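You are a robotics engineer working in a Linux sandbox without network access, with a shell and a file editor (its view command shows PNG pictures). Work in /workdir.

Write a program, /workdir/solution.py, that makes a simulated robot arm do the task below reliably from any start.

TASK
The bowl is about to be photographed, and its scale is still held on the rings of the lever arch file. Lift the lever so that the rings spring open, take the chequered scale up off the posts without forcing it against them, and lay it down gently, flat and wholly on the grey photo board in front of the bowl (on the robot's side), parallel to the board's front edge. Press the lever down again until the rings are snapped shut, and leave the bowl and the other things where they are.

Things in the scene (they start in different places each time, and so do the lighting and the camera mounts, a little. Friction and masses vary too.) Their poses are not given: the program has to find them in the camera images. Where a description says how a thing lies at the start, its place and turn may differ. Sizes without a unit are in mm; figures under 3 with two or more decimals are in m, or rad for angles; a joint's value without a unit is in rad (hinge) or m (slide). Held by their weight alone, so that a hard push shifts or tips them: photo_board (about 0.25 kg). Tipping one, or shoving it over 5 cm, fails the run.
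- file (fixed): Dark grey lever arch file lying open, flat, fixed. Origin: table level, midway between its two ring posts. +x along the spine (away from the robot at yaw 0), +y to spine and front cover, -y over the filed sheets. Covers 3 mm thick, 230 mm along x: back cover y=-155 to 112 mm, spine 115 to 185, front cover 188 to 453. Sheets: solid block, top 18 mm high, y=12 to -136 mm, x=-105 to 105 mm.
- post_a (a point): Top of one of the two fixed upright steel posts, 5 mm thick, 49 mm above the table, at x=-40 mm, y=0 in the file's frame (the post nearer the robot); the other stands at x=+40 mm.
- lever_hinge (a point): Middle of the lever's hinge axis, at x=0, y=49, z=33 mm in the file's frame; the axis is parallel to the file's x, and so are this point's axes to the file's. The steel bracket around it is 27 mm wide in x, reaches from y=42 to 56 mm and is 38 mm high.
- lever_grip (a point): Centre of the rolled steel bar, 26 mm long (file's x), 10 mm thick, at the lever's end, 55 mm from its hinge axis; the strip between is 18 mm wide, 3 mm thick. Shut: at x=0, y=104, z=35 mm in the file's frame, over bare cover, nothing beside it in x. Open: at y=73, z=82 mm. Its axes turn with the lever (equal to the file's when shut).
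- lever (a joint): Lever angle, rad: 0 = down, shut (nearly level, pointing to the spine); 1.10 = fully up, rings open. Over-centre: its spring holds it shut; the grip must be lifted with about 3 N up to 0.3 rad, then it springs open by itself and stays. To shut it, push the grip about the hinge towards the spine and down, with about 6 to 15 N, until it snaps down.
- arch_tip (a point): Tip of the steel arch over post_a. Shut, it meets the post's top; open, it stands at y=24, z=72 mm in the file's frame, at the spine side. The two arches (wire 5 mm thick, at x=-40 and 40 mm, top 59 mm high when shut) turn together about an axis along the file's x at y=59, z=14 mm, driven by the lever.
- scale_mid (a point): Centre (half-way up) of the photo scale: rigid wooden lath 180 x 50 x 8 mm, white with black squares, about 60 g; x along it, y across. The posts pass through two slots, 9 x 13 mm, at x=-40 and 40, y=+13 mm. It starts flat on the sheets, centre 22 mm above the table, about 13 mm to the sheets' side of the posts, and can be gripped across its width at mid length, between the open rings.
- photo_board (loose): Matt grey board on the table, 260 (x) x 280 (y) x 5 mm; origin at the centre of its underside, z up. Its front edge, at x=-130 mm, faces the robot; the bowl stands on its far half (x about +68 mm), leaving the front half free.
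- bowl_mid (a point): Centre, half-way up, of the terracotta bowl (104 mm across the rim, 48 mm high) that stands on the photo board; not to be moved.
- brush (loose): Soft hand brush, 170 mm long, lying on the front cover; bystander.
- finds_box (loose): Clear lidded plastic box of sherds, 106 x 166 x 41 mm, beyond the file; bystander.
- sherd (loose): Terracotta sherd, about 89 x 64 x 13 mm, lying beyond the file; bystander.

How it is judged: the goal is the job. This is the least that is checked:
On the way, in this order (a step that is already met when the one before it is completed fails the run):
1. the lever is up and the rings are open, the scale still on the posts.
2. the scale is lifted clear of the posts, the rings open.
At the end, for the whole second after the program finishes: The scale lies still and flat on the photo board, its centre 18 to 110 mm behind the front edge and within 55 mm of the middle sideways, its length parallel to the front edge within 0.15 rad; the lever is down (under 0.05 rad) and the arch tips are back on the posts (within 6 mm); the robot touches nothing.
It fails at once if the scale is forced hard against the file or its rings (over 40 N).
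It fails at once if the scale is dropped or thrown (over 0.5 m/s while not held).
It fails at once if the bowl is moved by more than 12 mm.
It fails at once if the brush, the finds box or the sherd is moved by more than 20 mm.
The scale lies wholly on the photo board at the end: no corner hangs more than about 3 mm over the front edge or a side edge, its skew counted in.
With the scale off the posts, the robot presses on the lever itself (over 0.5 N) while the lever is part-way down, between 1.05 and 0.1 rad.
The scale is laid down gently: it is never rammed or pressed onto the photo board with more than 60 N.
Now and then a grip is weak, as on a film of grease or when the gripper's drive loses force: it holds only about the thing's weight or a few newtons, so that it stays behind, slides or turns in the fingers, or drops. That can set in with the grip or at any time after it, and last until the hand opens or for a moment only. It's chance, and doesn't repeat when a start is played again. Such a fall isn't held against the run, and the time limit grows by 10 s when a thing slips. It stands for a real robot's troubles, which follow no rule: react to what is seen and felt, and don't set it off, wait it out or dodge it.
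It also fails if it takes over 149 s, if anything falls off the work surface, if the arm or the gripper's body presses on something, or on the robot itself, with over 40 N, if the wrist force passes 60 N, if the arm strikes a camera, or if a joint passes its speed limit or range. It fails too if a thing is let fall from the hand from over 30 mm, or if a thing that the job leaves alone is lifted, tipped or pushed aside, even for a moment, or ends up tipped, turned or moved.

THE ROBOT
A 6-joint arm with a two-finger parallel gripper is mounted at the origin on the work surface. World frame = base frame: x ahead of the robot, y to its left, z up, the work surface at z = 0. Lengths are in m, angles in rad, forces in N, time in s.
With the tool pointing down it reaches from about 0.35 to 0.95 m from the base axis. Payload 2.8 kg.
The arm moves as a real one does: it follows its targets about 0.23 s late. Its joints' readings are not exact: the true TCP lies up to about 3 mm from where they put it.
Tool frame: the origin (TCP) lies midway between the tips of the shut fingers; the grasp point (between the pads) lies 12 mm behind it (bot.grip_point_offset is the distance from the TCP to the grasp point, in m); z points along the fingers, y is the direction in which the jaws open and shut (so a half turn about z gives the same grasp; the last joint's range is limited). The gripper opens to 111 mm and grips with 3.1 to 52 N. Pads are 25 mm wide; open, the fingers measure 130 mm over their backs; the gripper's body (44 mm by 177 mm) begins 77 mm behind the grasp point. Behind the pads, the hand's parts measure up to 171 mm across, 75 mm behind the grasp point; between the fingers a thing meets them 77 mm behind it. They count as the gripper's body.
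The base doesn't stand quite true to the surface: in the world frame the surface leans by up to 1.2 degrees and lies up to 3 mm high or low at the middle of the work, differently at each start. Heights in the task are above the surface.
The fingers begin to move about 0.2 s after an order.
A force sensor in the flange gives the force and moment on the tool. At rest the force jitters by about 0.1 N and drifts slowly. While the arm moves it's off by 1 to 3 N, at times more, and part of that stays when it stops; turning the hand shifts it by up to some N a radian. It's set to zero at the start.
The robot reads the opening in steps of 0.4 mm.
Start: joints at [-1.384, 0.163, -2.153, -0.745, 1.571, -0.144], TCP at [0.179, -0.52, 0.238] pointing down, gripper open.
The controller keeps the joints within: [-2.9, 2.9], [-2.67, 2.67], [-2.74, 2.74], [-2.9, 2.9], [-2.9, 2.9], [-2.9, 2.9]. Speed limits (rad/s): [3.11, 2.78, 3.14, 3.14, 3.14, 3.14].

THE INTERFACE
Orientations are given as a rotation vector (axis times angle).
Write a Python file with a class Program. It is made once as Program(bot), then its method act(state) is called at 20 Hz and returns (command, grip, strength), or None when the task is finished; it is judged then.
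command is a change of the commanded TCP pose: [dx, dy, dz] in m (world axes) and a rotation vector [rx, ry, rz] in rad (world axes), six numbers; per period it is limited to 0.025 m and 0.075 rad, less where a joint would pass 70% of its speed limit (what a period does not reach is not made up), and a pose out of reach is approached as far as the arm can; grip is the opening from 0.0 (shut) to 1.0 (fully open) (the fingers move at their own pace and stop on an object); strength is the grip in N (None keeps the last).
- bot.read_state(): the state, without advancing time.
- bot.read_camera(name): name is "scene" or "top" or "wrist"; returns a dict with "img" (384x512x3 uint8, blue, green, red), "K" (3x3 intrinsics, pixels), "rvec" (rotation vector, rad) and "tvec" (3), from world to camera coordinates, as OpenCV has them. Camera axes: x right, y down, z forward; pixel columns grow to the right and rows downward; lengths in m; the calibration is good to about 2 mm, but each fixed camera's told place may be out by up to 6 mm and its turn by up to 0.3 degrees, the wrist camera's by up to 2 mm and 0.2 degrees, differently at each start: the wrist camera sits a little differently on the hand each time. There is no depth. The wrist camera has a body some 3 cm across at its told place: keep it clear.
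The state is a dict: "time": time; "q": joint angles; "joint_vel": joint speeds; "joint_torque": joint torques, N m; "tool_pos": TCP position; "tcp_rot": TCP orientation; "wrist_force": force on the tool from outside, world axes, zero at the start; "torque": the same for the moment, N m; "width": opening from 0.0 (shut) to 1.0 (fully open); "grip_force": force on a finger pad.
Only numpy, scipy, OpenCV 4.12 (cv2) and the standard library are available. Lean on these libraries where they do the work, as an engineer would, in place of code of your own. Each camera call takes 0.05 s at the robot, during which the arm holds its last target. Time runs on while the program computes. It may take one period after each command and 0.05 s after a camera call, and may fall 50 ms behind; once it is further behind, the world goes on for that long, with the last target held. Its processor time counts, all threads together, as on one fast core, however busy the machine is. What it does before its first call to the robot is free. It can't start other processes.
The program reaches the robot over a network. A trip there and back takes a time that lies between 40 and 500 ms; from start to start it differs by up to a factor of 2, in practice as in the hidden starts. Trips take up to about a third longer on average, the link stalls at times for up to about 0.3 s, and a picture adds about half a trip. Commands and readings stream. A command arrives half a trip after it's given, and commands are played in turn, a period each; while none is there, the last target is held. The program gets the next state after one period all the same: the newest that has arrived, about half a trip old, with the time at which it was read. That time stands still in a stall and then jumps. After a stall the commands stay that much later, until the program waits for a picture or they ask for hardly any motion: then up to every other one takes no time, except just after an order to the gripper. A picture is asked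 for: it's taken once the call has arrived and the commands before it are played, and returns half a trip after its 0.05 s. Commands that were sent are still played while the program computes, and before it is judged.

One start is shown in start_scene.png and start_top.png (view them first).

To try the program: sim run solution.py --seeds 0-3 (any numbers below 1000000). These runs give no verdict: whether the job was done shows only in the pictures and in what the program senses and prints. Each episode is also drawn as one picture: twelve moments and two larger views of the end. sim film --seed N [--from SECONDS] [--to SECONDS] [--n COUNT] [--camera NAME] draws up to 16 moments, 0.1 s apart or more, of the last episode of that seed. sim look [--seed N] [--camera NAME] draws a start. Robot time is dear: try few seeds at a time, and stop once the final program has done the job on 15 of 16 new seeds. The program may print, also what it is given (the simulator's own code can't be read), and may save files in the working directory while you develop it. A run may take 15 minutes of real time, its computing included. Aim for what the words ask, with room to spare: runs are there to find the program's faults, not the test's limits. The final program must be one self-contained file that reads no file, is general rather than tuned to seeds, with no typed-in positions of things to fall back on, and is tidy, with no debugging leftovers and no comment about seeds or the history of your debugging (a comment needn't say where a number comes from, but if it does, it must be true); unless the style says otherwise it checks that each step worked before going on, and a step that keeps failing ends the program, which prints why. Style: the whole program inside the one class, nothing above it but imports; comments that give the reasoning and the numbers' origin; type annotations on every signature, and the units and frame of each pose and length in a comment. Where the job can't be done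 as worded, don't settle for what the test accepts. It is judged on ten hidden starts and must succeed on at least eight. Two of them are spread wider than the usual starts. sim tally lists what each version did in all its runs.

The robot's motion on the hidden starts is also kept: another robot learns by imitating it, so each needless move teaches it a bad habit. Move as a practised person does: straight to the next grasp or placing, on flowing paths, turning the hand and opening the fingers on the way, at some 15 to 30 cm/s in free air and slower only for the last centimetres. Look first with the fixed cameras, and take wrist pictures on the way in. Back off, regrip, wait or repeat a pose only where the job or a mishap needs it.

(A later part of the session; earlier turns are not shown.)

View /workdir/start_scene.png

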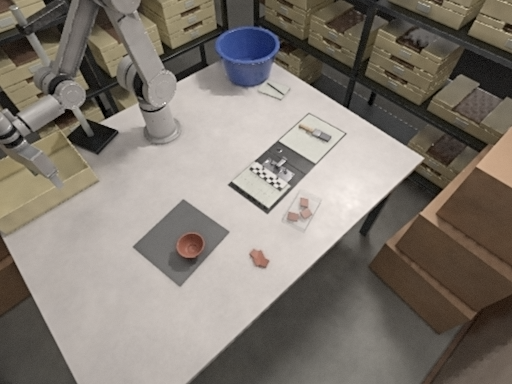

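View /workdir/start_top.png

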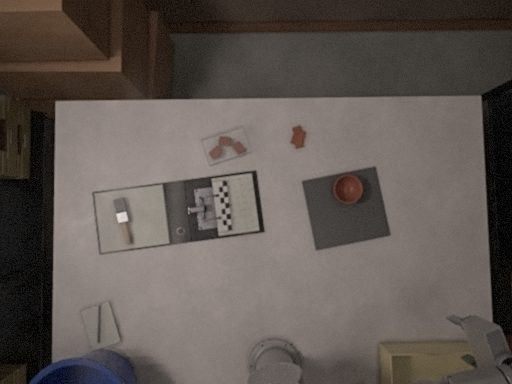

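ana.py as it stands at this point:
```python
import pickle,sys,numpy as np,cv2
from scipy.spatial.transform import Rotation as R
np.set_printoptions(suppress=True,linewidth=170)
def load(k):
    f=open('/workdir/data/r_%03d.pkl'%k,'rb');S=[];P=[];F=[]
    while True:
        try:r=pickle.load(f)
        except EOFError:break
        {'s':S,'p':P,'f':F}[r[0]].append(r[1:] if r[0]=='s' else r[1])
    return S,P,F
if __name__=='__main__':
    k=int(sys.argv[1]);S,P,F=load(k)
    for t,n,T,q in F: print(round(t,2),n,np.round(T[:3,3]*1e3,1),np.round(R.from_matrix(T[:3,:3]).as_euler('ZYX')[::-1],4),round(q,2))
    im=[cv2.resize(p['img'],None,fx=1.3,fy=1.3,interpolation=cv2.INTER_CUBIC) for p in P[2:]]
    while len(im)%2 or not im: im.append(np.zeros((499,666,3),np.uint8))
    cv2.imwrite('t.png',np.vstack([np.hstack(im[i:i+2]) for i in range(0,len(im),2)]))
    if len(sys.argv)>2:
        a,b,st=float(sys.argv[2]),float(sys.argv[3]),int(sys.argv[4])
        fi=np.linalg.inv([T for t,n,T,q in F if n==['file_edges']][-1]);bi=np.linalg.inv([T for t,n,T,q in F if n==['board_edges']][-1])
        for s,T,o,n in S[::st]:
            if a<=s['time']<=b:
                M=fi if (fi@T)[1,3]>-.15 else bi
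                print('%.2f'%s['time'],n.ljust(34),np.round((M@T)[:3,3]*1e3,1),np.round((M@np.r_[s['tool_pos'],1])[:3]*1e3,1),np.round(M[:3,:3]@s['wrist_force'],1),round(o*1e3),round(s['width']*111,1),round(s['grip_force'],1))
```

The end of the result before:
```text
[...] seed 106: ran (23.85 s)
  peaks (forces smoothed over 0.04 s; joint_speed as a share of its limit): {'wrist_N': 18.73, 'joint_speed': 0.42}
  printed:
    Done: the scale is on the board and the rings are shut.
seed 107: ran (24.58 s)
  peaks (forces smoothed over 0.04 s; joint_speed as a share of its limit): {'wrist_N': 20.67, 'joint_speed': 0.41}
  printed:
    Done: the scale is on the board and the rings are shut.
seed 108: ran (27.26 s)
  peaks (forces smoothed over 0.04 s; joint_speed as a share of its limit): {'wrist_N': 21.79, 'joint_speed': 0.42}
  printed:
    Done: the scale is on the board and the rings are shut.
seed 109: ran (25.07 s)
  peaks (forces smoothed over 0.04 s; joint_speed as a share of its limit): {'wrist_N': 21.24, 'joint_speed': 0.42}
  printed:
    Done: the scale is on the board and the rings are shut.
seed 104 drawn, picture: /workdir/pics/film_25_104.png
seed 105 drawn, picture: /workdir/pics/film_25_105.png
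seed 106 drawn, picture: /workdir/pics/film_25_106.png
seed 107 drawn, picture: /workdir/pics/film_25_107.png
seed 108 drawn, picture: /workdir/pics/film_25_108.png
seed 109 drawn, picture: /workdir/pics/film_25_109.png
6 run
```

```bash
cd /workdir; sim run solution.py --seeds 110-115; python3 - <<'E'
import cv2,glob,numpy as np
ims=[]
for s in range(100,116):
    i=cv2.imread(glob.glob('/workdir/pics/film_*_%d.png'%s)[0])
    o=np.hstack([cv2.resize(i[675:925,200:490],(232,200)),cv2.resize(i[790:1030,680:1130],(525,280))[40:240]])
    o=np.hstack([cv2.resize(i[675:925,200:490],(278,240)),i[790:1030,680:1130]])
    cv2.putText(o,str(s),(4,234),0,.7,(0,255,255),2);ims.append(o)
cv2.imwrite('/workdir/t.png',np.vstack([np.hstack(ims[i:i+2]) for i in range(0,16,2)]))
E
```

View /workdir/t.png

```text
seed 110: ran (26.22 s)
  peaks (forces smoothed over 0.04 s; joint_speed as a share of its limit): {'wrist_N': 19.93, 'joint_speed': 0.41}
  printed:
    Done: the scale is on the board and the rings are shut.
seed 111: ran (23.74 s)
  peaks (forces smoothed over 0.04 s; joint_speed as a share of its limit): {'wrist_N': 17.85, 'joint_speed': 0.42}
  printed:
    Done: the scale is on the board and the rings are shut.
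seed 112: ran (32.21 s)
  peaks (forces smoothed over 0.04 s; joint_speed as a share of its limit): {'wrist_N': 20.05, 'joint_speed': 0.41}
  printed:
    The scale is not in the hand; looking for it.
    Done: the scale is on the board and the rings are shut.
seed 113: ran (23.87 s)
  peaks (forces smoothed over 0.04 s; joint_speed as a share of its limit): {'wrist_N': 15.58, 'joint_speed': 0.42}
  printed:
    Done: the scale is on the board and the rings are shut.
seed 114: ran (26.35 s, 0.08 s of it while the program computed)
  peaks (forces smoothed over 0.04 s; joint_speed as a share of its limit): {'wrist_N': 19.09, 'joint_speed': 0.42}
  printed:
    Done: the scale is on the board and the rings are shut.
seed 115: ran (25.54 s)
  peaks (forces smoothed over 0.04 s; joint_speed as a share of its limit): {'wrist_N': 36.39, 'joint_speed': 0.42}
  printed:
    Done: the scale is on the board and the rings are shut.
seed 110 drawn, picture: /workdir/pics/film_31_110.png
seed 111 drawn, picture: /workdir/pics/film_31_111.png
seed 112 drawn, picture: /workdir/pics/film_31_112.png
seed 113 drawn, picture: /workdir/pics/film_31_113.png
seed 114 drawn, picture: /workdir/pics/film_31_114.png
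seed 115 drawn, picture: /workdir/pics/film_31_115.png
6 run
```

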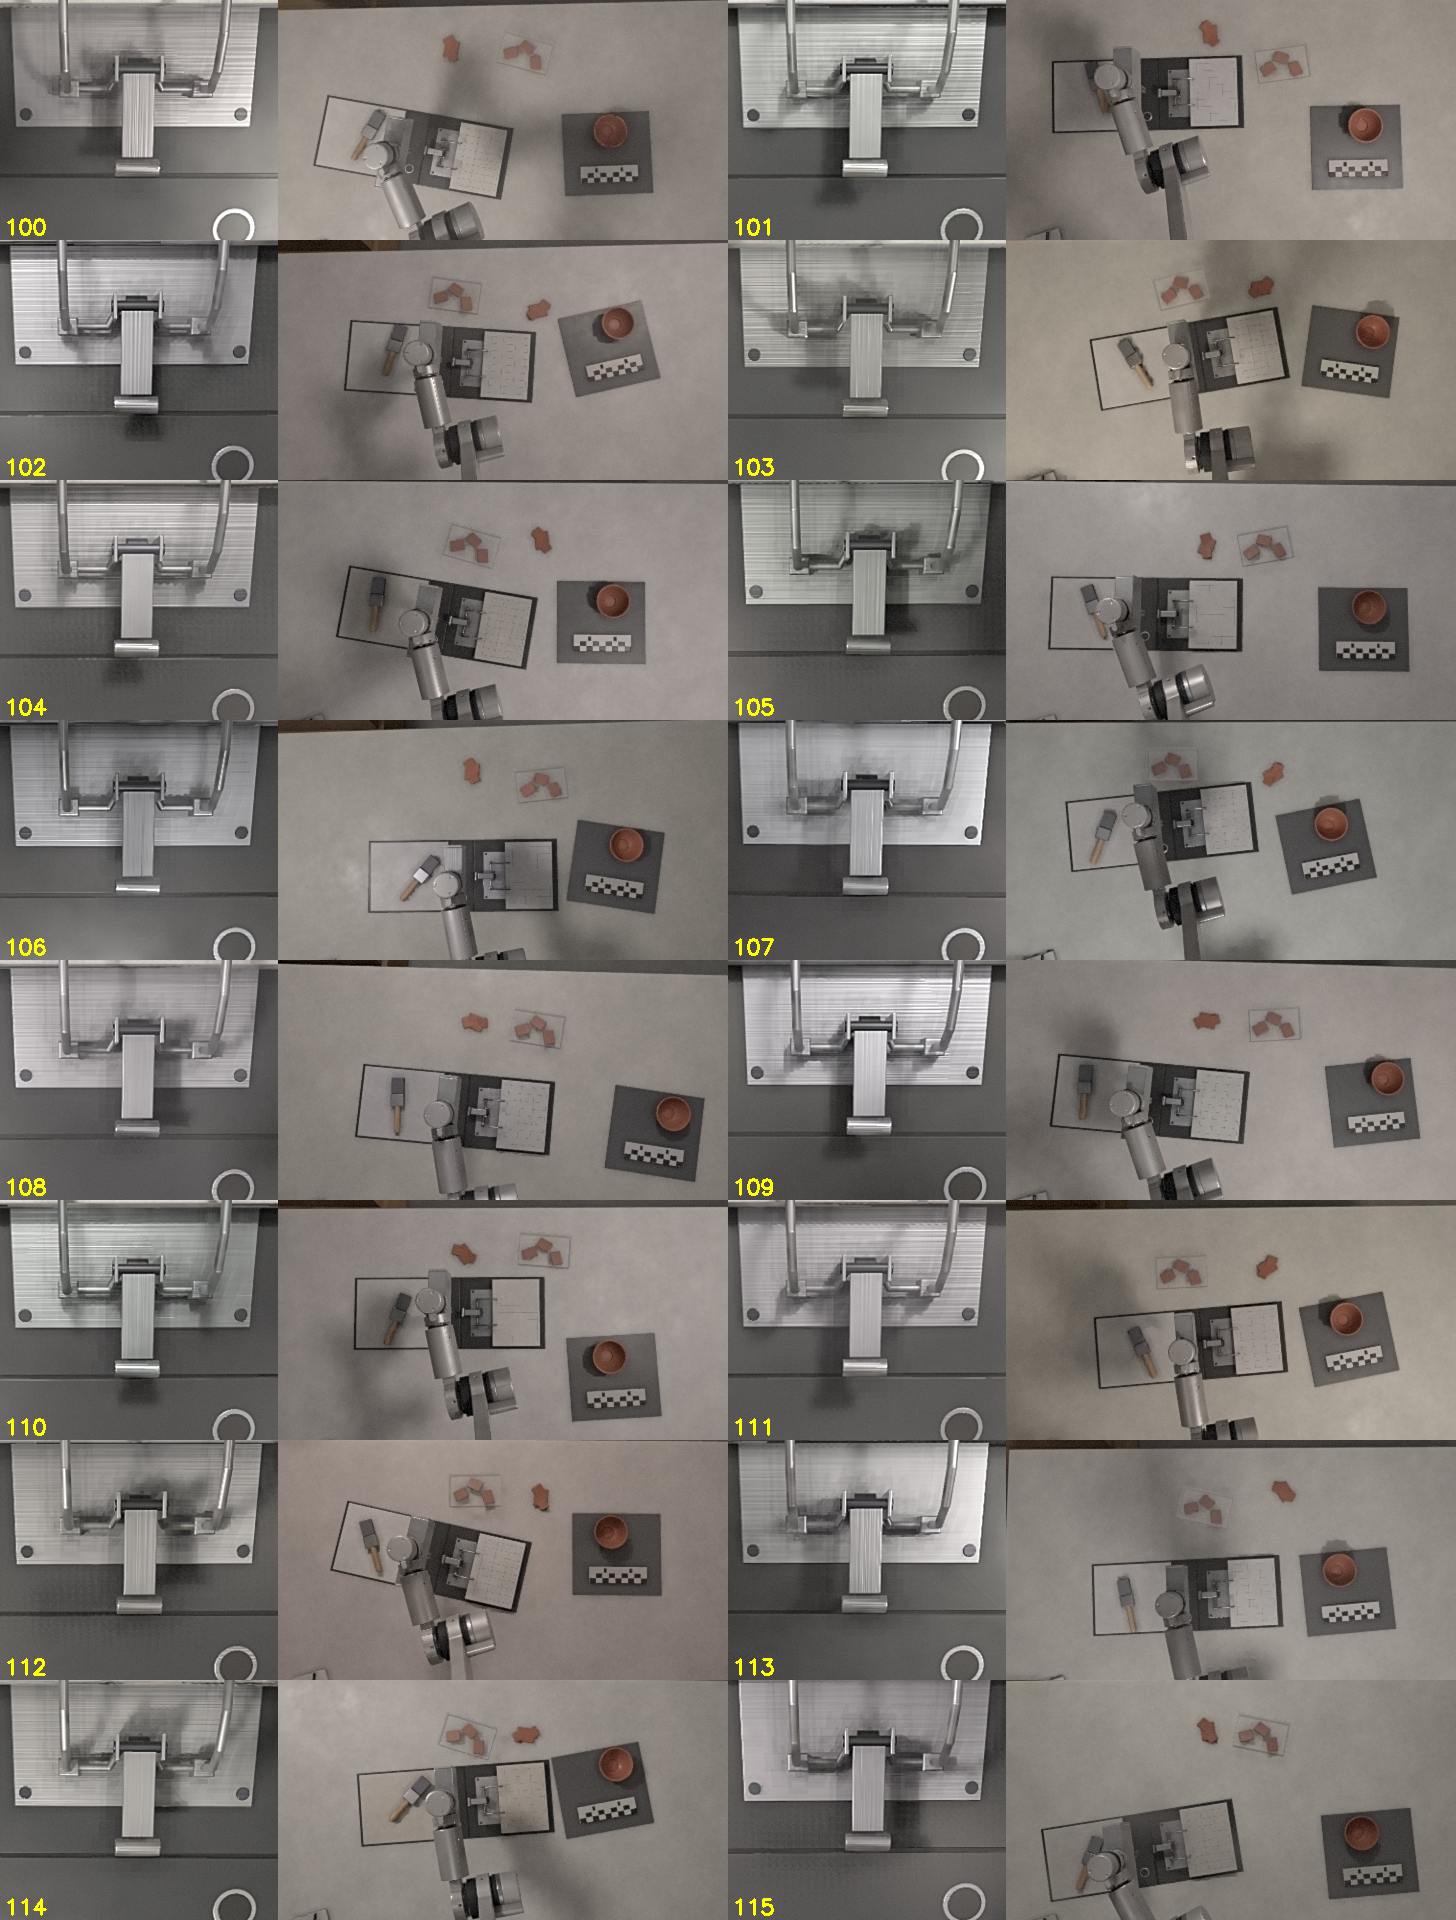

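```bash
cd /workdir; sim film --seed 115 --from 8.5 --to 23 --n 16 --camera wrist; sim film --seed 112 --from 13 --to 24 --n 16 --camera wrist; sim tally | tail -30; rm -f dev.py x.txt t_*.png; grep -n "seed\|todo\|debug" solution.py; python3 -m pyflakes solution.py 2>&1 | head
```

```text
picture: /workdir/pics/part_0_115.png
picture: /workdir/pics/part_1_112.png
version 1, probe0.py: 2 runs, on seeds 0-1; peak wrist force 0 N, highest fall 0 mm, largest shift of a thing to be left alone 0 mm
version 2, probe1.py: 2 runs, on seeds 0-1; peak wrist force 61 N, highest fall 0 mm, largest shift of a thing to be left alone 0 mm
version 3, probe1.py: 1 runs, on seeds 0; peak wrist force 41 N, highest fall 0 mm, largest shift of a thing to be left alone 0 mm
version 4, probe2.py: 1 runs, on seeds 2; peak wrist force 1 N, highest fall 0 mm, largest shift of a thing to be left alone 0 mm
version 5, dev.py: 1 runs, on seeds 0; peak wrist force 25 N, highest fall 0 mm, largest shift of a thing to be left alone 0 mm
version 6, dev.py: 4 runs, on seeds 1-4; peak wrist force 57 N, highest fall 0 mm, largest shift of a thing to be left alone 2 mm
version 7, dev.py: 1 runs, on seeds 4; peak wrist force 50 N, highest fall 2 mm, largest shift of a thing to be left alone 0 mm
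version 8, dev.py: 1 runs, on seeds 5; peak wrist force 20 N, highest fall 24 mm, largest shift of a thing to be left alone 0 mm
version 9, dev.py: 1 runs, on seeds 6; peak wrist force 14 N, highest fall 23 mm, largest shift of a thing to be left alone 1 mm
version 10, dev.py: 1 runs, on seeds 7; peak wrist force 24 N, highest fall 49 mm, largest shift of a thing to be left alone 0 mm
version 11, solution.py as it stands: 16 runs, on seeds 100-115; peak wrist force 36 N, highest fall 0 mm, largest shift of a thing to be left alone 9 mm
```

View /workdir/pics/part_0_115.png

View /workdir/pics/part_1_112.png

```bash
cd /workdir; cat > shift.py <<'E'
import subprocess,cv2,numpy as np,sys
ims=[]
for s in range(100,116):
    o=subprocess.run(f'sim film --seed {s} --from 0 --to 60 --n 2 --camera top',shell=True,capture_output=True,text=True).stdout
    f=o.split()[-1];i=cv2.imread(f);print(s,f,i.shape)
    w=i.shape[1]//2
    d=cv2.absdiff(cv2.GaussianBlur(i[:,:w],(0,0),1),cv2.GaussianBlur(i[:,w:2*w],(0,0),1));d=np.clip(d.astype(int)*5,0,255).astype(np.uint8)
    h=d.shape[0];d=d[int(h*.25):int(h*.8)].copy();cv2.putText(d,str(s),(4,24),0,.7,(0,255,255),2);ims.append(d)
cv2.imwrite('t.png',np.vstack([np.hstack(ims[i:i+2]) for i in range(0,16,2)]))
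E
python3 shift.py
```

View /workdir/t.png

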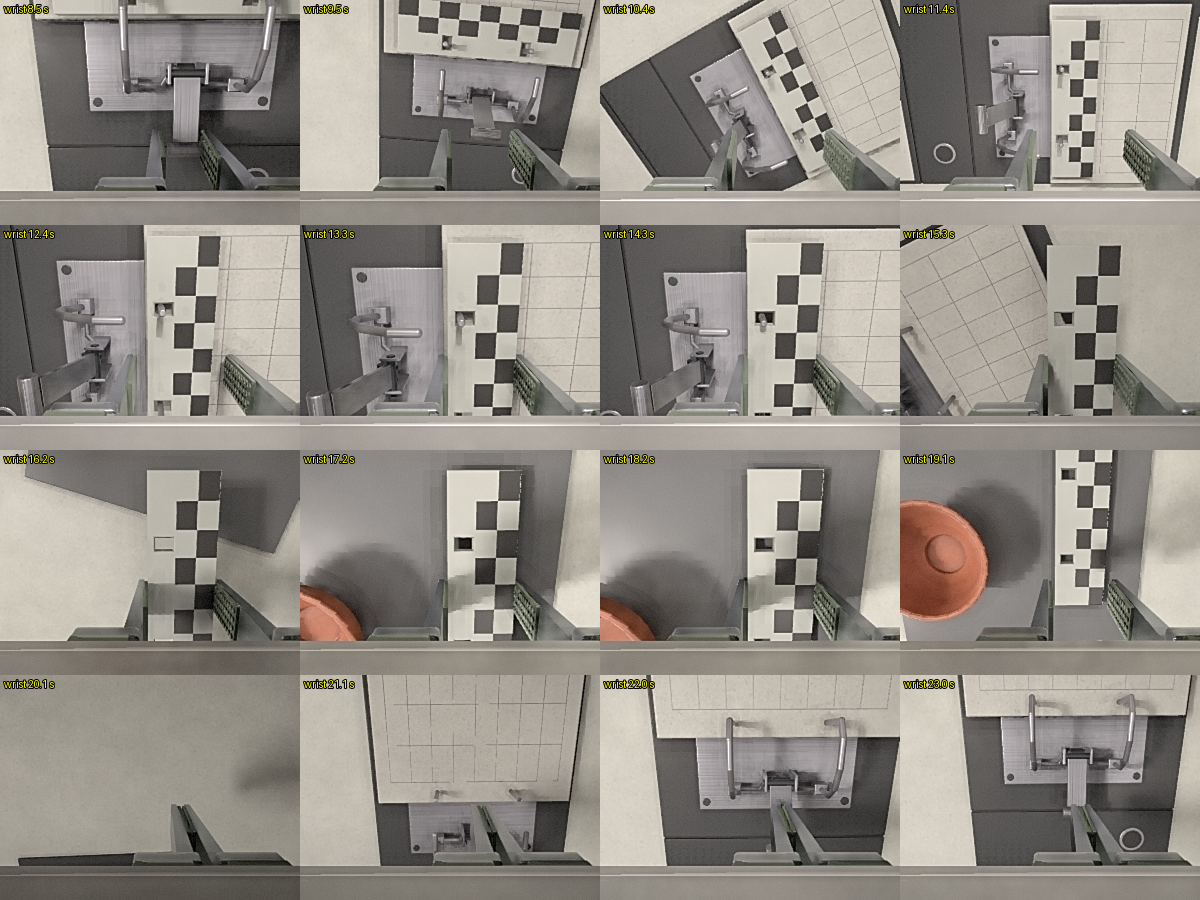

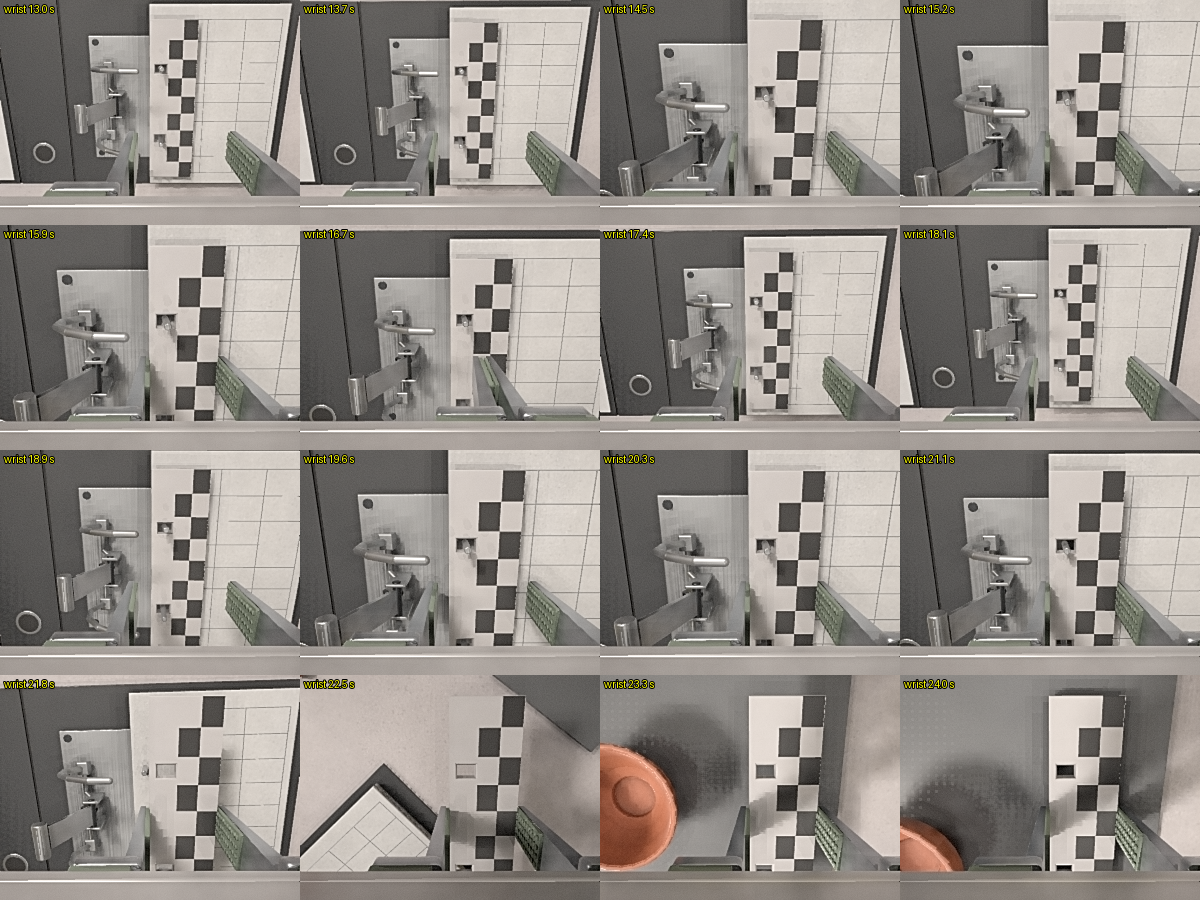

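```text
100 /workdir/pics/part_2_100.png (450, 1200, 3)
101 /workdir/pics/part_3_101.png (450, 1200, 3)
102 /workdir/pics/part_4_102.png (450, 1200, 3)
103 /workdir/pics/part_5_103.png (450, 1200, 3)
104 /workdir/pics/part_6_104.png (450, 1200, 3)
105 /workdir/pics/part_7_105.png (450, 1200, 3)
106 /workdir/pics/part_8_106.png (450, 1200, 3)
107 /workdir/pics/part_9_107.png (450, 1200, 3)
108 /workdir/pics/part_10_108.png (450, 1200, 3)
109 /workdir/pics/part_11_109.png (450, 1200, 3)
110 /workdir/pics/part_12_110.png (450, 1200, 3)
111 /workdir/pics/part_13_111.png (450, 1200, 3)
112 /workdir/pics/part_14_112.png (450, 1200, 3)
113 /workdir/pics/part_15_113.png (450, 1200, 3)
114 /workdir/pics/part_16_114.png (450, 1200, 3)
115 /workdir/pics/part_17_115.png (450, 1200, 3)
```

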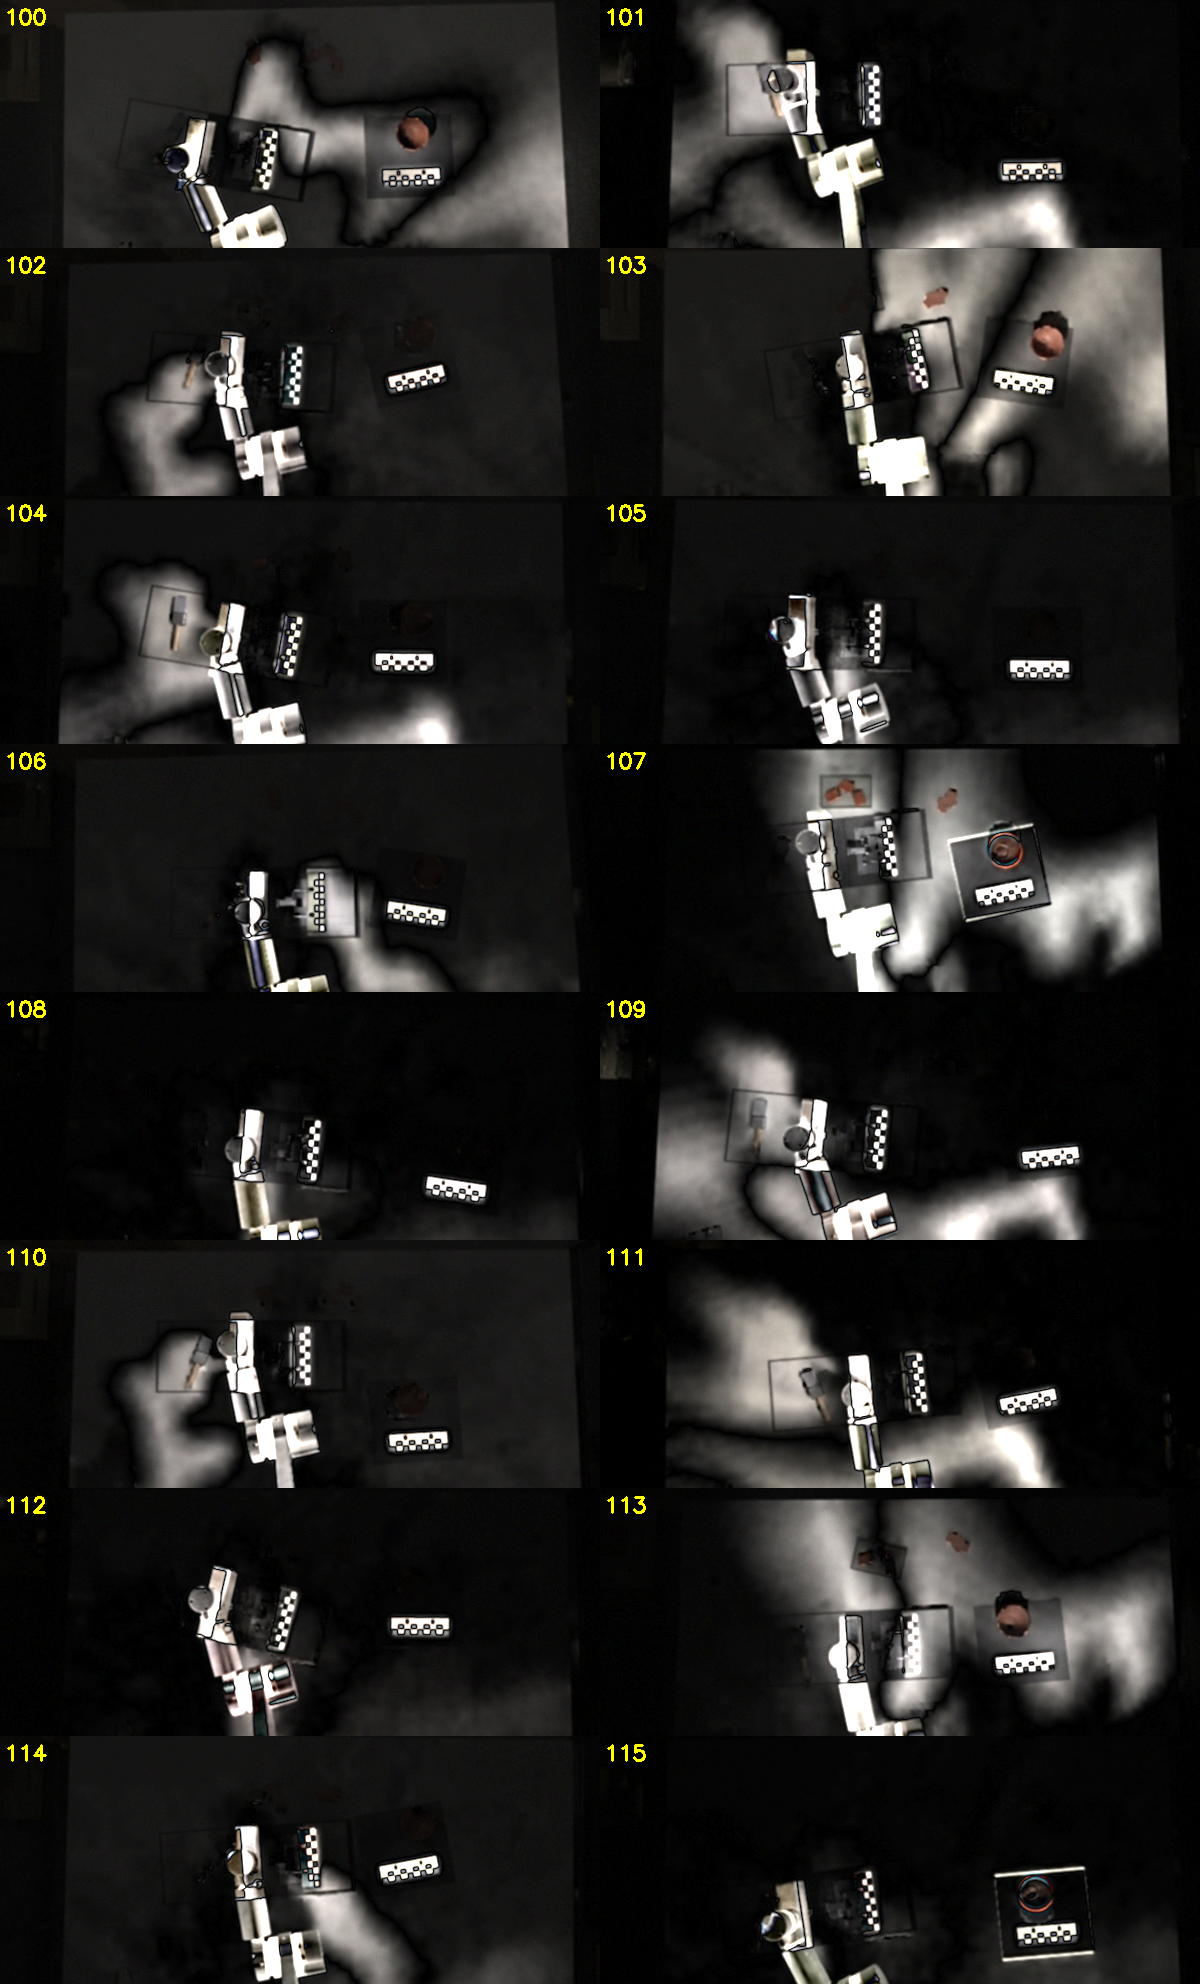

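```bash
cd /workdir; python3 mkdev.py; sim run dev.py --seeds 115;  sim run dev.py --seeds 107; python3 ana.py 9 16 19.3 1; python3 ana.py 10 15.5 18.8 1
```

```text
seed 115: ran (25.44 s)
  peaks (forces smoothed over 0.04 s; joint_speed as a share of its limit): {'wrist_N': 36.39, 'joint_speed': 0.42}
  printed:
    /workdir/data/r_009.pkl
    Done: the scale is on the board and the rings are shut.
seed 115 drawn, picture: /workdir/pics/film_32_115.png
1 run
seed 107: ran (33.33 s)
  peaks (forces smoothed over 0.04 s; joint_speed as a share of its limit): {'wrist_N': 18.84, 'joint_speed': 0.41}
  printed:
    /workdir/data/r_010.pkl
    The scale is not in the hand; looking for it.
    The scale is not in the hand; looking for it.
    Done: the scale is on the board and the rings are shut.
seed 107 drawn, picture: /workdir/pics/film_33_107.png
1 run
0.0 [] [ 0.7 -2.3 -2.2] [ 0.0013 -0.0005 -0.0021] 0.53
0.0 ['search5'] [441.  182.3   0. ] [0.   0.   0.12] 0.8
0.0 ['search2'] [ 390.7 -385.2    0. ] [0.   0.   0.06] 0.93
2.25 ['search2'] [ 398.3 -386.3    0. ] [0.   0.   0.06] 0.75
2.25 ['board_edges'] [ 398.3 -383.7    0. ] [-0.0109  0.0037  0.0688] 0.83
5.22 ['search10'] [449.7 164.1  22. ] [0.   0.   0.15] 0.89
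5.22 ['scale_edges'] [450.  165.8  19.1] [-0.0009  0.0021  0.139 ] 1.0
5.22 ['file_edges'] [449.5 180.4  -2.6] [-0.0026  0.0143  0.1403] 0.79
10.59 ['search10'] [448.4 163.4  19.5] [-0.0026  0.0143  0.1403] 0.92
10.59 ['scale_edges'] [447.3 164.   18.5] [-0.0029  0.0132  0.1381] 0.99
22.96 ['search10'] [ 324.2 -390.3    7.9] [ 0.      0.     -1.4726] 0.84
22.96 ['scale_edges'] [ 324.8 -389.6    7.7] [-0.      0.0001 -1.5078] 0.87
16.01 move_scale/lay_scale/glide         [-63.9  83.9  66.1] [ -9.7 235.9  72.4] [ 1.8 -0.  -0.5] 0 49.9 10.0
16.06 move_scale/lay_scale/glide         [-64.3  70.6  62.3] [-15.6 223.2  73. ] [ 1.8  0.4 -1. ] 0 49.9 10.0
16.11 move_scale/lay_scale/glide         [-64.4  57.9  58.2] [-22.2 211.3  73.1] [ 1.   0.5 -1.1] 0 49.9 10.0
16.16 move_scale/lay_scale/glide         [-64.4  46.3  54. ] [-28.8 199.5  72.8] [-0.5 -1.   0.8] 0 49.9 10.0
16.21 move_scale/lay_scale/glide         [-64.5  36.1  49.7] [-34.3 187.   72.8] [-1.4  0.  -0.3] 0 49.9 10.0
16.26 move_scale/lay_scale/glide         [-64.5  27.5  45.3] [-39.3 174.   73. ] [-1.6  0.3 -1.2] 0 49.9 10.0
16.31 move_scale/lay_scale/glide         [-64.6  20.2  40.8] [-43.9 160.9  73.2] [-1.1  1.3  0.9] 0 49.9 10.0
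16.36 move_scale/lay_scale/glide         [-64.6  14.1  36.4] [-48.1 147.7  73.2] [ 1.7  0.1 -0.1] 0 49.9 10.0
16.41 move_scale/lay_scale/glide         [-64.7   9.1  32.2] [-51.7 134.2  73.3] [ 0.  -2.  -0.9] 0 49.9 10.0
16.46 move_scale/lay_scale/glide         [-64.7   5.   28.5] [-54.2 120.3  73.7] [0.6 3.9 0.4] 0 49.9 10.0
16.51 move_scale/lay_scale/glide         [-64.7   2.3  25.2] [-56.1 106.3  73.4] [-0.3  0.8  0.4] 0 49.9 10.0
16.56 move_scale/lay_scale/glide         [-64.8   0.7  22.6] [-57.6  92.7  71.8] [0.8 0.1 0.4] 0 49.9 10.0
16.61 move_scale/lay_scale/glide         [-64.8   0.   20.3] [-58.8  79.8  69. ] [-1.1 -0.7  0.9] 0 49.9 10.0
16.66 move_scale/lay_scale/glide         [-64.8  -0.1  18.4] [-59.8  67.6  65.3] [-1.   1.2 -0.5] 0 49.9 10.0
16.71 move_scale/lay_scale/glide         [-64.8  -0.1  16.7] [-60.5  56.4  61.3] [ 1.   0.8 -1.3] 0 49.9 10.0
16.76 move_scale/lay_scale/glide         [-64.8  -0.1  15.3] [-61.2  46.1  57. ] [ 0.6 -0.2  1.2] 0 49.9 10.0
16.81 move_scale/lay_scale/glide         [-64.9  -0.1  14. ] [-61.6  37.   52.7] [2.1 0.  0.6] 0 49.9 10.0
16.86 move_scale/lay_scale/glide         [-64.9  -0.1  12.9] [-62.   29.   48.3] [-0.3  0.7 -0.4] 0 49.9 10.0
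16.91 move_scale/lay_scale/glide         [-64.9  -0.1  11.8] [-62.3  22.1  44.1] [-0.2  0.8 -1.7] 0 49.9 10.0
16.96 move_scale/lay_scale/glide         [-64.9  -0.1  10.9] [-62.7  16.5  39.7] [0.3 0.4 0.1] 0 49.9 10.0
17.01 move_scale/lay_scale/glide         [-64.9  -0.1  10.1] [-63.3  12.1  35.2] [ 1.   0.4 -0.2] 0 49.9 10.0
17.06 move_scale/lay_scale/glide         [-64.9  -0.1   9.4] [-63.9   9.   30.6] [-0.6  0.8 -1.2] 0 49.9 10.0
17.11 move_scale/lay_scale/glide         [-64.9  -0.1   9. ] [-64.6   7.   26.2] [ 0.5  0.9 -1.2] 0 49.9 10.0
17.16 move_scale/lay_scale/glide         [-64.9  -0.1   8.8] [-64.8   5.1  23.1] [ 0.7  0.6 -0.7] 0 49.9 10.0
17.21 move_scale/lay_scale/glide         [-64.9  -0.1   8.7] [-64.9   3.6  20.7] [-0.2 -0.3 -0.8] 0 49.9 10.0
17.26 move_scale/lay_scale/glide         [-64.9  -0.1   8.7] [-64.9   2.5  18.7] [ 0.7  0.2 -0.1] 0 49.9 10.0
17.31 move_scale/lay_scale               [-64.9  -0.1   8.7] [-64.8   1.7  17.1] [0.5 0.8 0.5] 0 49.9 10.0
17.36 move_scale/lay_scale               [-64.9  -0.1   8.7] [-64.8   1.1  15.8] [ 1.3  0.8 -0.4] 0 49.9 10.0
17.41 move_scale/lay_scale               [-64.9  -0.1   8.7] [-64.8   0.6  14.6] [ 1.  1. -0.] 0 49.9 10.0
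17.46 move_scale/lay_scale               [-64.9  -0.1   8.7] [-64.7   0.3  13.6] [0.9 0.3 0.2] 0 49.9 10.0
17.51 move_scale/lay_scale               [-64.9  -0.1   8.7] [-64.7   0.1  12.6] [ 0.9  1.1 -0.2] 0 49.9 10.0
17.56 move_scale/lay_scale               [-64.9  -0.1   8.7] [-64.7  -0.2  11.8] [0.9 0.9 1.1] 0 49.9 10.0
17.61 move_scale/lay_scale/release/pause [-64.9  -0.1   8.7] [-64.5  -0.6  11.5] [-0.3  2.6  9. ] 68 49.9 10.0
17.66 move_scale/lay_scale/release/pause [-64.9  -0.1   8.7] [-64.4  -0.9  11.2] [-0.7  2.7 10.4] 68 49.9 6.0
17.71 move_scale/lay_scale/release/pause [-64.9  -0.1   8.7] [-64.3  -1.2  11. ] [-0.6  2.6 11.3] 68 49.9 6.0
17.76 move_scale/lay_scale/release/pause [-64.9  -0.1   8.7] [-64.2  -1.3  10.9] [-0.3  2.5 10.2] 68 49.9 6.0
17.81 shut_rings/glide                   [-64.9  -0.1   9.4] [-64.2  -1.4  10.9] [ 0.2  2.9 10.9] 68 49.9 6.0
17.86 shut_rings/glide                   [-64.9  -0.1  11.4] [-64.2  -1.5  10.9] [-0.3  2.6 10.9] 68 49.9 6.0
17.91 shut_rings/glide                   [-64.9  -0.1  15.3] [-64.1  -1.5  10.9] [ 0.   2.5 11.3] 68 49.9 6.0
17.96 shut_rings/glide                   [-65.   -0.2  21.4] [-64.1  -1.5  10.8] [-0.1  2.6 11.5] 68 49.9 6.0
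18.01 shut_rings/glide                   [-65.   -0.3  29.4] [-64.1  -1.5  10.8] [-0.1  2.6 11.4] 68 49.9 6.0
18.06 shut_rings/glide                   [-65.   -0.4  38.7] [-64.1  -1.5  10.8] [ 0.   2.5 10.7] 68 49.9 6.0
18.11 shut_rings/glide                   [-64.8   0.4  48. ] [-64.1  -1.6  10.8] [-0.4  2.7 11.6] 68 49.9 6.0
18.16 shut_rings/glide                   [-64.    3.1  56.2] [-64.2  -1.5  10.7] [ 0.8 -0.1  0.2] 68 51.9 0.0
18.21 shut_rings/glide                   [-62.5   8.3  62.6] [-64.2  -1.3  10.4] [ 0.9  0.5 -0.4] 68 56.7 0.0
18.26 shut_rings/glide                   [-60.1  16.4  67.1] [-64.3  -1.3  10.3] [ 0.6  1.  -0.4] 0 62.3 0.0
18.31 shut_rings/glide                   [-57.   27.1  69.8] [-64.3  -1.3  10.4] [ 0.7  1.  -0.3] 0 65.9 0.0
18.36 shut_rings/glide                   [-53.4  39.5  71.3] [-64.3  -1.1  10.3] [1.1 0.  0. ] 0 67.5 0.0
18.41 shut_rings/glide                   [-49.5  52.9  72.2] [-64.7  -0.4  10.5] [ 0.8  2.  -0.8] 0 67.9 0.0
18.46 shut_rings/glide                   [-45.6  66.3  73. ] [-64.8  -0.3  13.1] [ 0.7  1.7 -1.8] 0 67.9 0.0
18.51 shut_rings/glide                   [-41.6  79.8  73.9] [-64.3  -1.3  18.6] [ 1.1  0.5 -0.2] 0 67.9 0.0
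18.56 shut_rings/glide                   [-37.7  93.2  74.8] [-63.8  -2.4  26.1] [0.  0.4 0.2] 0 67.9 0.0
18.61 shut_rings/glide                   [-33.8 106.6  75.6] [-63.7  -2.8  34.5] [ 0.6  0.6 -0.5] 0 67.9 0.0
18.66 shut_rings/glide                   [-29.9 120.   76.5] [-63.8  -2.7  43.2] [1.1 2.3 0.2] 0 67.9 0.0
18.71 shut_rings/glide                   [-26.  133.4  77.4] [-63.8  -1.4  51.5] [-2.1 -0.9  0. ] 0 67.9 0.0
18.76 shut_rings/glide                   [-22.1 146.8  78.3] [-62.8   2.4  58.7] [0.7 0.5 0.2] 0 67.9 0.0
18.81 shut_rings/glide                   [-18.2 160.2  79.1] [-60.7   8.8  64.3] [-0.8 -0.2  0.3] 0 65.9 0.0
18.86 shut_rings/glide                   [-14.2 173.7  80. ] [-58.   17.5  68.2] [-0.2  0.   1.3] 0 61.5 0.0
18.91 shut_rings/glide                   [-10.3 187.1  80.9] [-55.2  28.8  69.9] [-1.1  1.4  1.1] 0 55.5 0.0
18.96 shut_rings/glide                   [ -6.4 200.5  81.7] [-52.4  41.6  70.4] [0.2 0.2 0.4] 0 49.5 0.0
19.01 shut_rings/glide                   [ -2.5 213.9  82.6] [-48.8  54.2  71.3] [1.3 0.2 0.4] 0 43.5 0.0
19.06 shut_rings/glide                   [  1.4 227.3  83.5] [-44.9  66.9  72.4] [-0.3 -0.  -0.4] 0 37.5 0.0
19.11 shut_rings/glide                   [  5.3 240.7  84.3] [-40.9  79.9  73.3] [-0.7  0.9  0.8] 0 31.1 0.0
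19.16 shut_rings/glide                   [  9.2 254.1  85.2] [-36.9  93.   74.1] [ 0.1 -0.   0.5] 0 25.1 0.0
19.21 shut_rings/glide                   [ 13.2 267.5  86.1] [-32.8 106.3  75. ] [-0.7 -0.9 -0.8] 0 19.2 0.0
19.26 shut_rings/glide                   [ 17.1 281.   87. ] [-28.8 119.5  75.9] [ 0.   1.7 -0.1] 0 12.8 0.0
0.0 [] [ 1.   0.1 -2.5] [-0.      0.0012  0.0062] 0.82
0.0 ['search5'] [644.6  98.    0. ] [0.   0.   0.12] 0.82
0.0 ['search2'] [ 567.7 -280.3    0. ] [0.   0.   0.18] 0.9
2.89 ['search2'] [ 574.7 -277.3    0. ] [0.   0.   0.21] 0.71
2.89 ['board_edges'] [ 571.2 -276.1   -0.6] [-0.0091  0.0036  0.2017] 0.88
5.27 ['search10'] [646.9  89.   22. ] [0.   0.   0.12] 0.92
5.27 ['scale_edges'] [647.2  89.9  18.8] [-0.0025  0.0001  0.1258] 1.0
5.27 ['file_edges'] [645.5 104.2  -2.6] [-0.0058 -0.002   0.1138] 0.77
10.69 ['search10'] [645.8  90.1  19.5] [-0.0058 -0.002   0.1138] 0.89
10.69 ['scale_edges'] [645.9  90.   19.6] [-0.0059 -0.0011  0.1267] 1.0
15.07 ['search10'] [644.7  90.1  15.5] [-0.0058 -0.002   0.1151] 0.83
15.07 ['scale_edges'] [645.9  89.7  18.9] [-0.0301  0.0049  0.1244] 1.0
19.45 ['search10'] [645.   88.3  15.5] [-0.0058 -0.002   0.1164] 0.83
19.45 ['scale_edges'] [645.9  90.4  19.3] [-0.011   0.0013  0.1247] 1.0
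30.82 ['search10'] [ 495.4 -299.6    7.4] [ 0.      0.     -1.3744] 0.84
30.82 ['scale_edges'] [ 497.3 -300.8    7.6] [-0.     -0.0001 -1.3789] 0.93
15.65 move_scale/pick_scale/glide        [-15.4 -15.3 108.1] [-16.2 -13.2 109.1] [ 2.9  4.6 -0.6] 68 67.9 0.0
15.70 move_scale/pick_scale/glide        [-14.4 -15.2 105.3] [-16.2 -13.7 109.3] [ 2.9  4.7 -0.1] 68 67.9 0.0
15.75 move_scale/pick_scale/glide        [-12.8 -15.2 101. ] [-16.2 -14.3 109.6] [ 2.7  5.1 -0.2] 68 67.9 0.0
15.80 move_scale/pick_scale/glide        [-10.7 -15.1  95.4] [-16.1 -14.7 109.9] [3.3 5.  0.5] 68 67.9 0.0
15.85 move_scale/pick_scale/glide        [ -8.4 -15.   88.9] [-16.1 -15.1 110.1] [3.2 5.3 0.2] 68 67.9 0.0
15.90 move_scale/pick_scale/glide        [ -6.  -14.9  81.8] [-16.1 -15.3 110.3] [3.  5.1 0.5] 68 67.9 0.0
15.95 move_scale/pick_scale/glide        [ -4.1 -14.8  74.6] [-16.  -15.5 110.4] [2.8 5.2 0.8] 68 67.9 0.0
16.00 move_scale/pick_scale/glide        [ -2.7 -14.7  67.4] [-16.  -15.6 110.5] [2.6 5.1 0.7] 68 67.9 0.0
16.05 move_scale/pick_scale/glide        [ -1.8 -14.7  60. ] [-16.  -15.6 110.5] [2.4 5.1 0.2] 68 67.9 0.0
16.10 move_scale/pick_scale/glide        [ -1.3 -14.6  52.7] [-16.  -15.6 110.5] [2.3 5.1 0.3] 68 67.9 0.0
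16.15 move_scale/pick_scale/glide        [ -1.2 -14.6  45.7] [-16.  -15.6 110.5] [2.6 5.1 0.3] 68 67.9 0.0
16.20 move_scale/pick_scale/glide        [ -1.2 -14.6  39.5] [-16.1 -15.6 110. ] [2.9 4.8 1.1] 68 67.9 0.0
16.25 move_scale/pick_scale/glide        [ -1.2 -14.6  34.3] [-16.4 -15.6 107.9] [2.1 2.8 1.1] 68 67.9 0.0
16.30 move_scale/pick_scale/glide        [ -1.2 -14.6  30.4] [-15.7 -15.6 104.3] [1.  3.9 0.9] 68 67.9 0.0
16.35 move_scale/pick_scale/glide        [ -1.2 -14.6  27.4] [-13.7 -15.8  99.4] [0.7 5.1 1.6] 68 67.9 0.0
16.40 move_scale/pick_scale/glide        [ -1.2 -14.6  25.1] [-11.3 -16.   93.1] [1.3 5.8 2.1] 68 67.9 0.0
16.45 move_scale/pick_scale/glide        [ -1.2 -14.6  23.3] [ -9.4 -16.2  85.8] [1.4 5.1 1.2] 68 67.9 0.0
16.50 move_scale/pick_scale/glide        [ -1.2 -14.6  21.7] [ -8.2 -16.2  78. ] [3.5 5.8 1.6] 68 67.9 0.0
16.55 move_scale/pick_scale/glide        [ -1.2 -14.6  20.6] [ -7.2 -16.3  70.4] [3.9 4.4 1.3] 68 67.9 0.0
16.60 move_scale/pick_scale/glide        [ -1.2 -14.6  19.9] [ -6.3 -16.3  63.1] [3.7 4.7 0.8] 68 67.9 0.0
16.65 move_scale/pick_scale/glide        [ -1.2 -14.6  19.5] [ -5.6 -16.4  56.1] [1.9 4.8 1.1] 68 67.9 0.0
16.70 move_scale/pick_scale/glide        [ -1.2 -14.6  19.4] [ -5.2 -16.4  49.3] [2.2 4.5 0.5] 68 67.9 0.0
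16.75 move_scale/pick_scale/grasp        [ -1.2 -14.6  19.4] [ -5.  -16.4  43. ] [ 2.   5.1 -1.3] 0 67.9 0.0
16.80 move_scale/pick_scale/grasp        [ -1.2 -14.6  19.4] [ -4.5 -16.4  37.8] [ 2.9  5.  -0.3] 0 67.9 0.0
16.85 move_scale/pick_scale/grasp        [ -1.2 -14.6  19.4] [ -3.9 -16.4  33.5] [ 3.4  4.1 -0.4] 0 67.9 0.0
16.90 move_scale/pick_scale/grasp        [ -1.2 -14.6  19.4] [ -3.4 -16.4  30.2] [ 3.4  4.  -0.1] 0 67.9 0.0
16.95 move_scale/pick_scale/grasp        [ -1.2 -14.6  19.4] [ -2.8 -16.5  27.7] [2.7 4.4 0.4] 0 67.9 0.0
17.00 move_scale/pick_scale/grasp        [ -1.2 -14.6  19.4] [ -2.3 -16.5  25.8] [ 2.3  4.6 -0.2] 0 67.9 0.0
17.05 move_scale/pick_scale/grasp        [ -1.2 -14.6  19.4] [ -1.9 -16.6  24.3] [2.5 5.  1.1] 0 67.9 0.0
17.10 move_scale/pick_scale/grasp        [ -1.2 -14.6  19.4] [ -1.6 -16.6  23.2] [2.3 4.7 1.2] 0 67.9 0.0
17.15 move_scale/pick_scale/grasp        [ -1.2 -14.6  19.4] [ -1.4 -16.6  22.4] [2.8 3.9 0.7] 0 67.9 0.0
17.20 move_scale/pick_scale/grasp        [ -1.2 -14.6  19.4] [ -1.2 -16.6  21.7] [2.  5.1 0.1] 0 67.9 0.0
17.25 move_scale/pick_scale/grasp        [ -1.2 -14.6  19.4] [ -1.1 -16.6  21.5] [-8.9  6.8 13.6] 0 67.9 6.8
17.30 move_scale/pick_scale/grasp        [ -1.2 -14.6  19.4] [ -1.  -17.2  21.4] [-4.  -0.8  8.5] 0 66.7 4.2
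17.35 move_scale/pick_scale/grasp        [ -1.2 -14.6  19.4] [ -0.6 -17.2  21.6] [1.9 3.6 1.4] 0 62.3 0.7
17.40 move_scale/pick_scale/grasp        [ -1.2 -14.6  19.4] [ -0.4 -17.3  21.5] [1.6 2.2 3.9] 0 56.7 1.7
17.45 move_scale/pick_scale/grasp        [ -1.2 -14.6  19.4] [ -0.3 -17.2  21.5] [1.9 3.8 6.7] 0 50.7 4.4
17.50 move_scale/lay_scale/glide         [ -1.2 -14.6  19.5] [ -0.2 -17.1  21.5] [-2.5  6.2 11.6] 0 49.9 15.6
17.55 move_scale/lay_scale/glide         [ -1.2 -14.6  19.7] [ -0.1 -17.1  21.5] [-3.   6.4 11.8] 0 49.9 15.6
17.60 move_scale/lay_scale/glide         [ -1.1 -14.5  20.2] [ -0.2 -17.1  21.5] [-3.2  6.3 11.8] 0 49.9 15.6
17.65 move_scale/lay_scale/glide         [ -1.  -14.4  21. ] [ -0.2 -17.1  21.5] [-2.9  6.5 11.8] 0 49.9 15.6
17.70 move_scale/lay_scale/glide         [ -0.9 -14.3  21.9] [ -0.1 -17.   21.5] [2.4 6.4 7.8] 0 50.3 6.0
17.75 move_scale/lay_scale/glide         [ -0.8 -14.1  23.1] [ -0.1 -17.   21.5] [2.3 5.5 8.1] 0 50.3 4.3
17.80 move_scale/lay_scale/glide         [ -0.7 -14.   24.3] [ -0.1 -17.   21.5] [2.4 5.6 7.7] 0 50.3 4.0
17.85 move_scale/lay_scale/glide         [ -0.6 -13.8  25.6] [ -0.1 -17.   21.5] [2.3 5.4 7.7] 0 50.3 4.0
17.90 move_scale/lay_scale/glide         [ -0.5 -13.6  26.8] [ -0.1 -17.   21.5] [2.1 5.5 7.7] 0 50.3 4.0
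17.95 move_scale/lay_scale/glide         [ -0.3 -13.5  28. ] [ -0.1 -17.   21.5] [2.  5.6 7.7] 0 50.3 4.0
18.00 move_scale/lay_scale/glide         [ -0.2 -13.3  29.4] [ -0.1 -17.   21.5] [2.5 5.4 8.1] 0 50.3 4.0
18.05 move_scale/lay_scale/glide         [ -0.1 -13.2  31. ] [ -0.1 -17.1  21.5] [2.2 5.3 7.9] 0 50.3 4.0
18.10 move_scale/lay_scale/glide         [ -0.1 -13.1  32.8] [ -0.1 -17.   21.5] [2.3 5.4 7.6] 0 50.3 4.0
18.15 move_scale/lay_scale/glide         [ -0.  -13.   34.8] [ -0.1 -17.   21.5] [2.2 5.5 8. ] 0 50.3 4.0
18.20 move_scale/lay_scale/glide         [ -0.  -13.   37.1] [ -0.1 -17.1  21.5] [2.1 5.5 7.7] 0 50.3 4.0
18.25 move_scale/lay_scale/glide         [  0.  -13.   39.6] [ -0.1 -17.   21.5] [2.3 5.3 7.8] 0 50.3 4.0
18.30 move_scale/lay_scale/glide         [  0.  -13.   42.1] [ -0.1 -17.1  21.5] [2.5 5.4 7.6] 0 50.3 3.9
18.35 move_scale/lay_scale/glide         [  0.  -13.   44.6] [ -0.1 -17.   21.7] [2.1 5.2 1. ] 0 50.3 0.3
18.40 move_scale/lay_scale/glide         [  0.  -13.   47.1] [ -0.7 -16.7  21.7] [2.  4.6 0.1] 0 50.3 0.2
18.45 move_scale/lay_scale/glide         [  0.  -13.   49.6] [ -1.1 -16.1  22.6] [ 3.   5.1 -1.1] 0 49.9 0.3
18.50 move_scale/lay_scale/glide         [  0.  -13.   52.1] [ -0.9 -15.5  24.4] [ 2.9  4.8 -1. ] 0 49.9 0.5
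18.55 move_scale/lay_scale/glide         [  0.  -13.2  54.5] [ -0.5 -15.   26.8] [ 3.   4.4 -0.7] 0 49.9 0.9
18.60 move_scale/look_for_scale/glide    [  0.  -13.2  55. ] [  0.  -14.6  29.5] [1.7 4.3 1.1] 68 44.3 1.2
18.65 move_scale/look_for_scale/glide    [  0.  -13.2  56.5] [  0.5 -14.2  32.1] [ 1.6  4.6 -0.1] 68 31.9 0.0
18.70 move_scale/look_for_scale/glide    [  0.  -13.2  59.5] [  0.8 -14.   34.6] [2.  5.1 1.4] 68 20.0 0.0
18.75 move_scale/look_for_scale/glide    [  0.  -13.3  64. ] [  1.1 -13.8  37.1] [ 2.   4.3 -0.2] 68 8.0 0.0
18.80 move_scale/look_for_scale/glide    [  0.  -13.3  70. ] [  1.4 -13.8  39.6] [3.  4.2 0.2] 68 2.8 0.0
```

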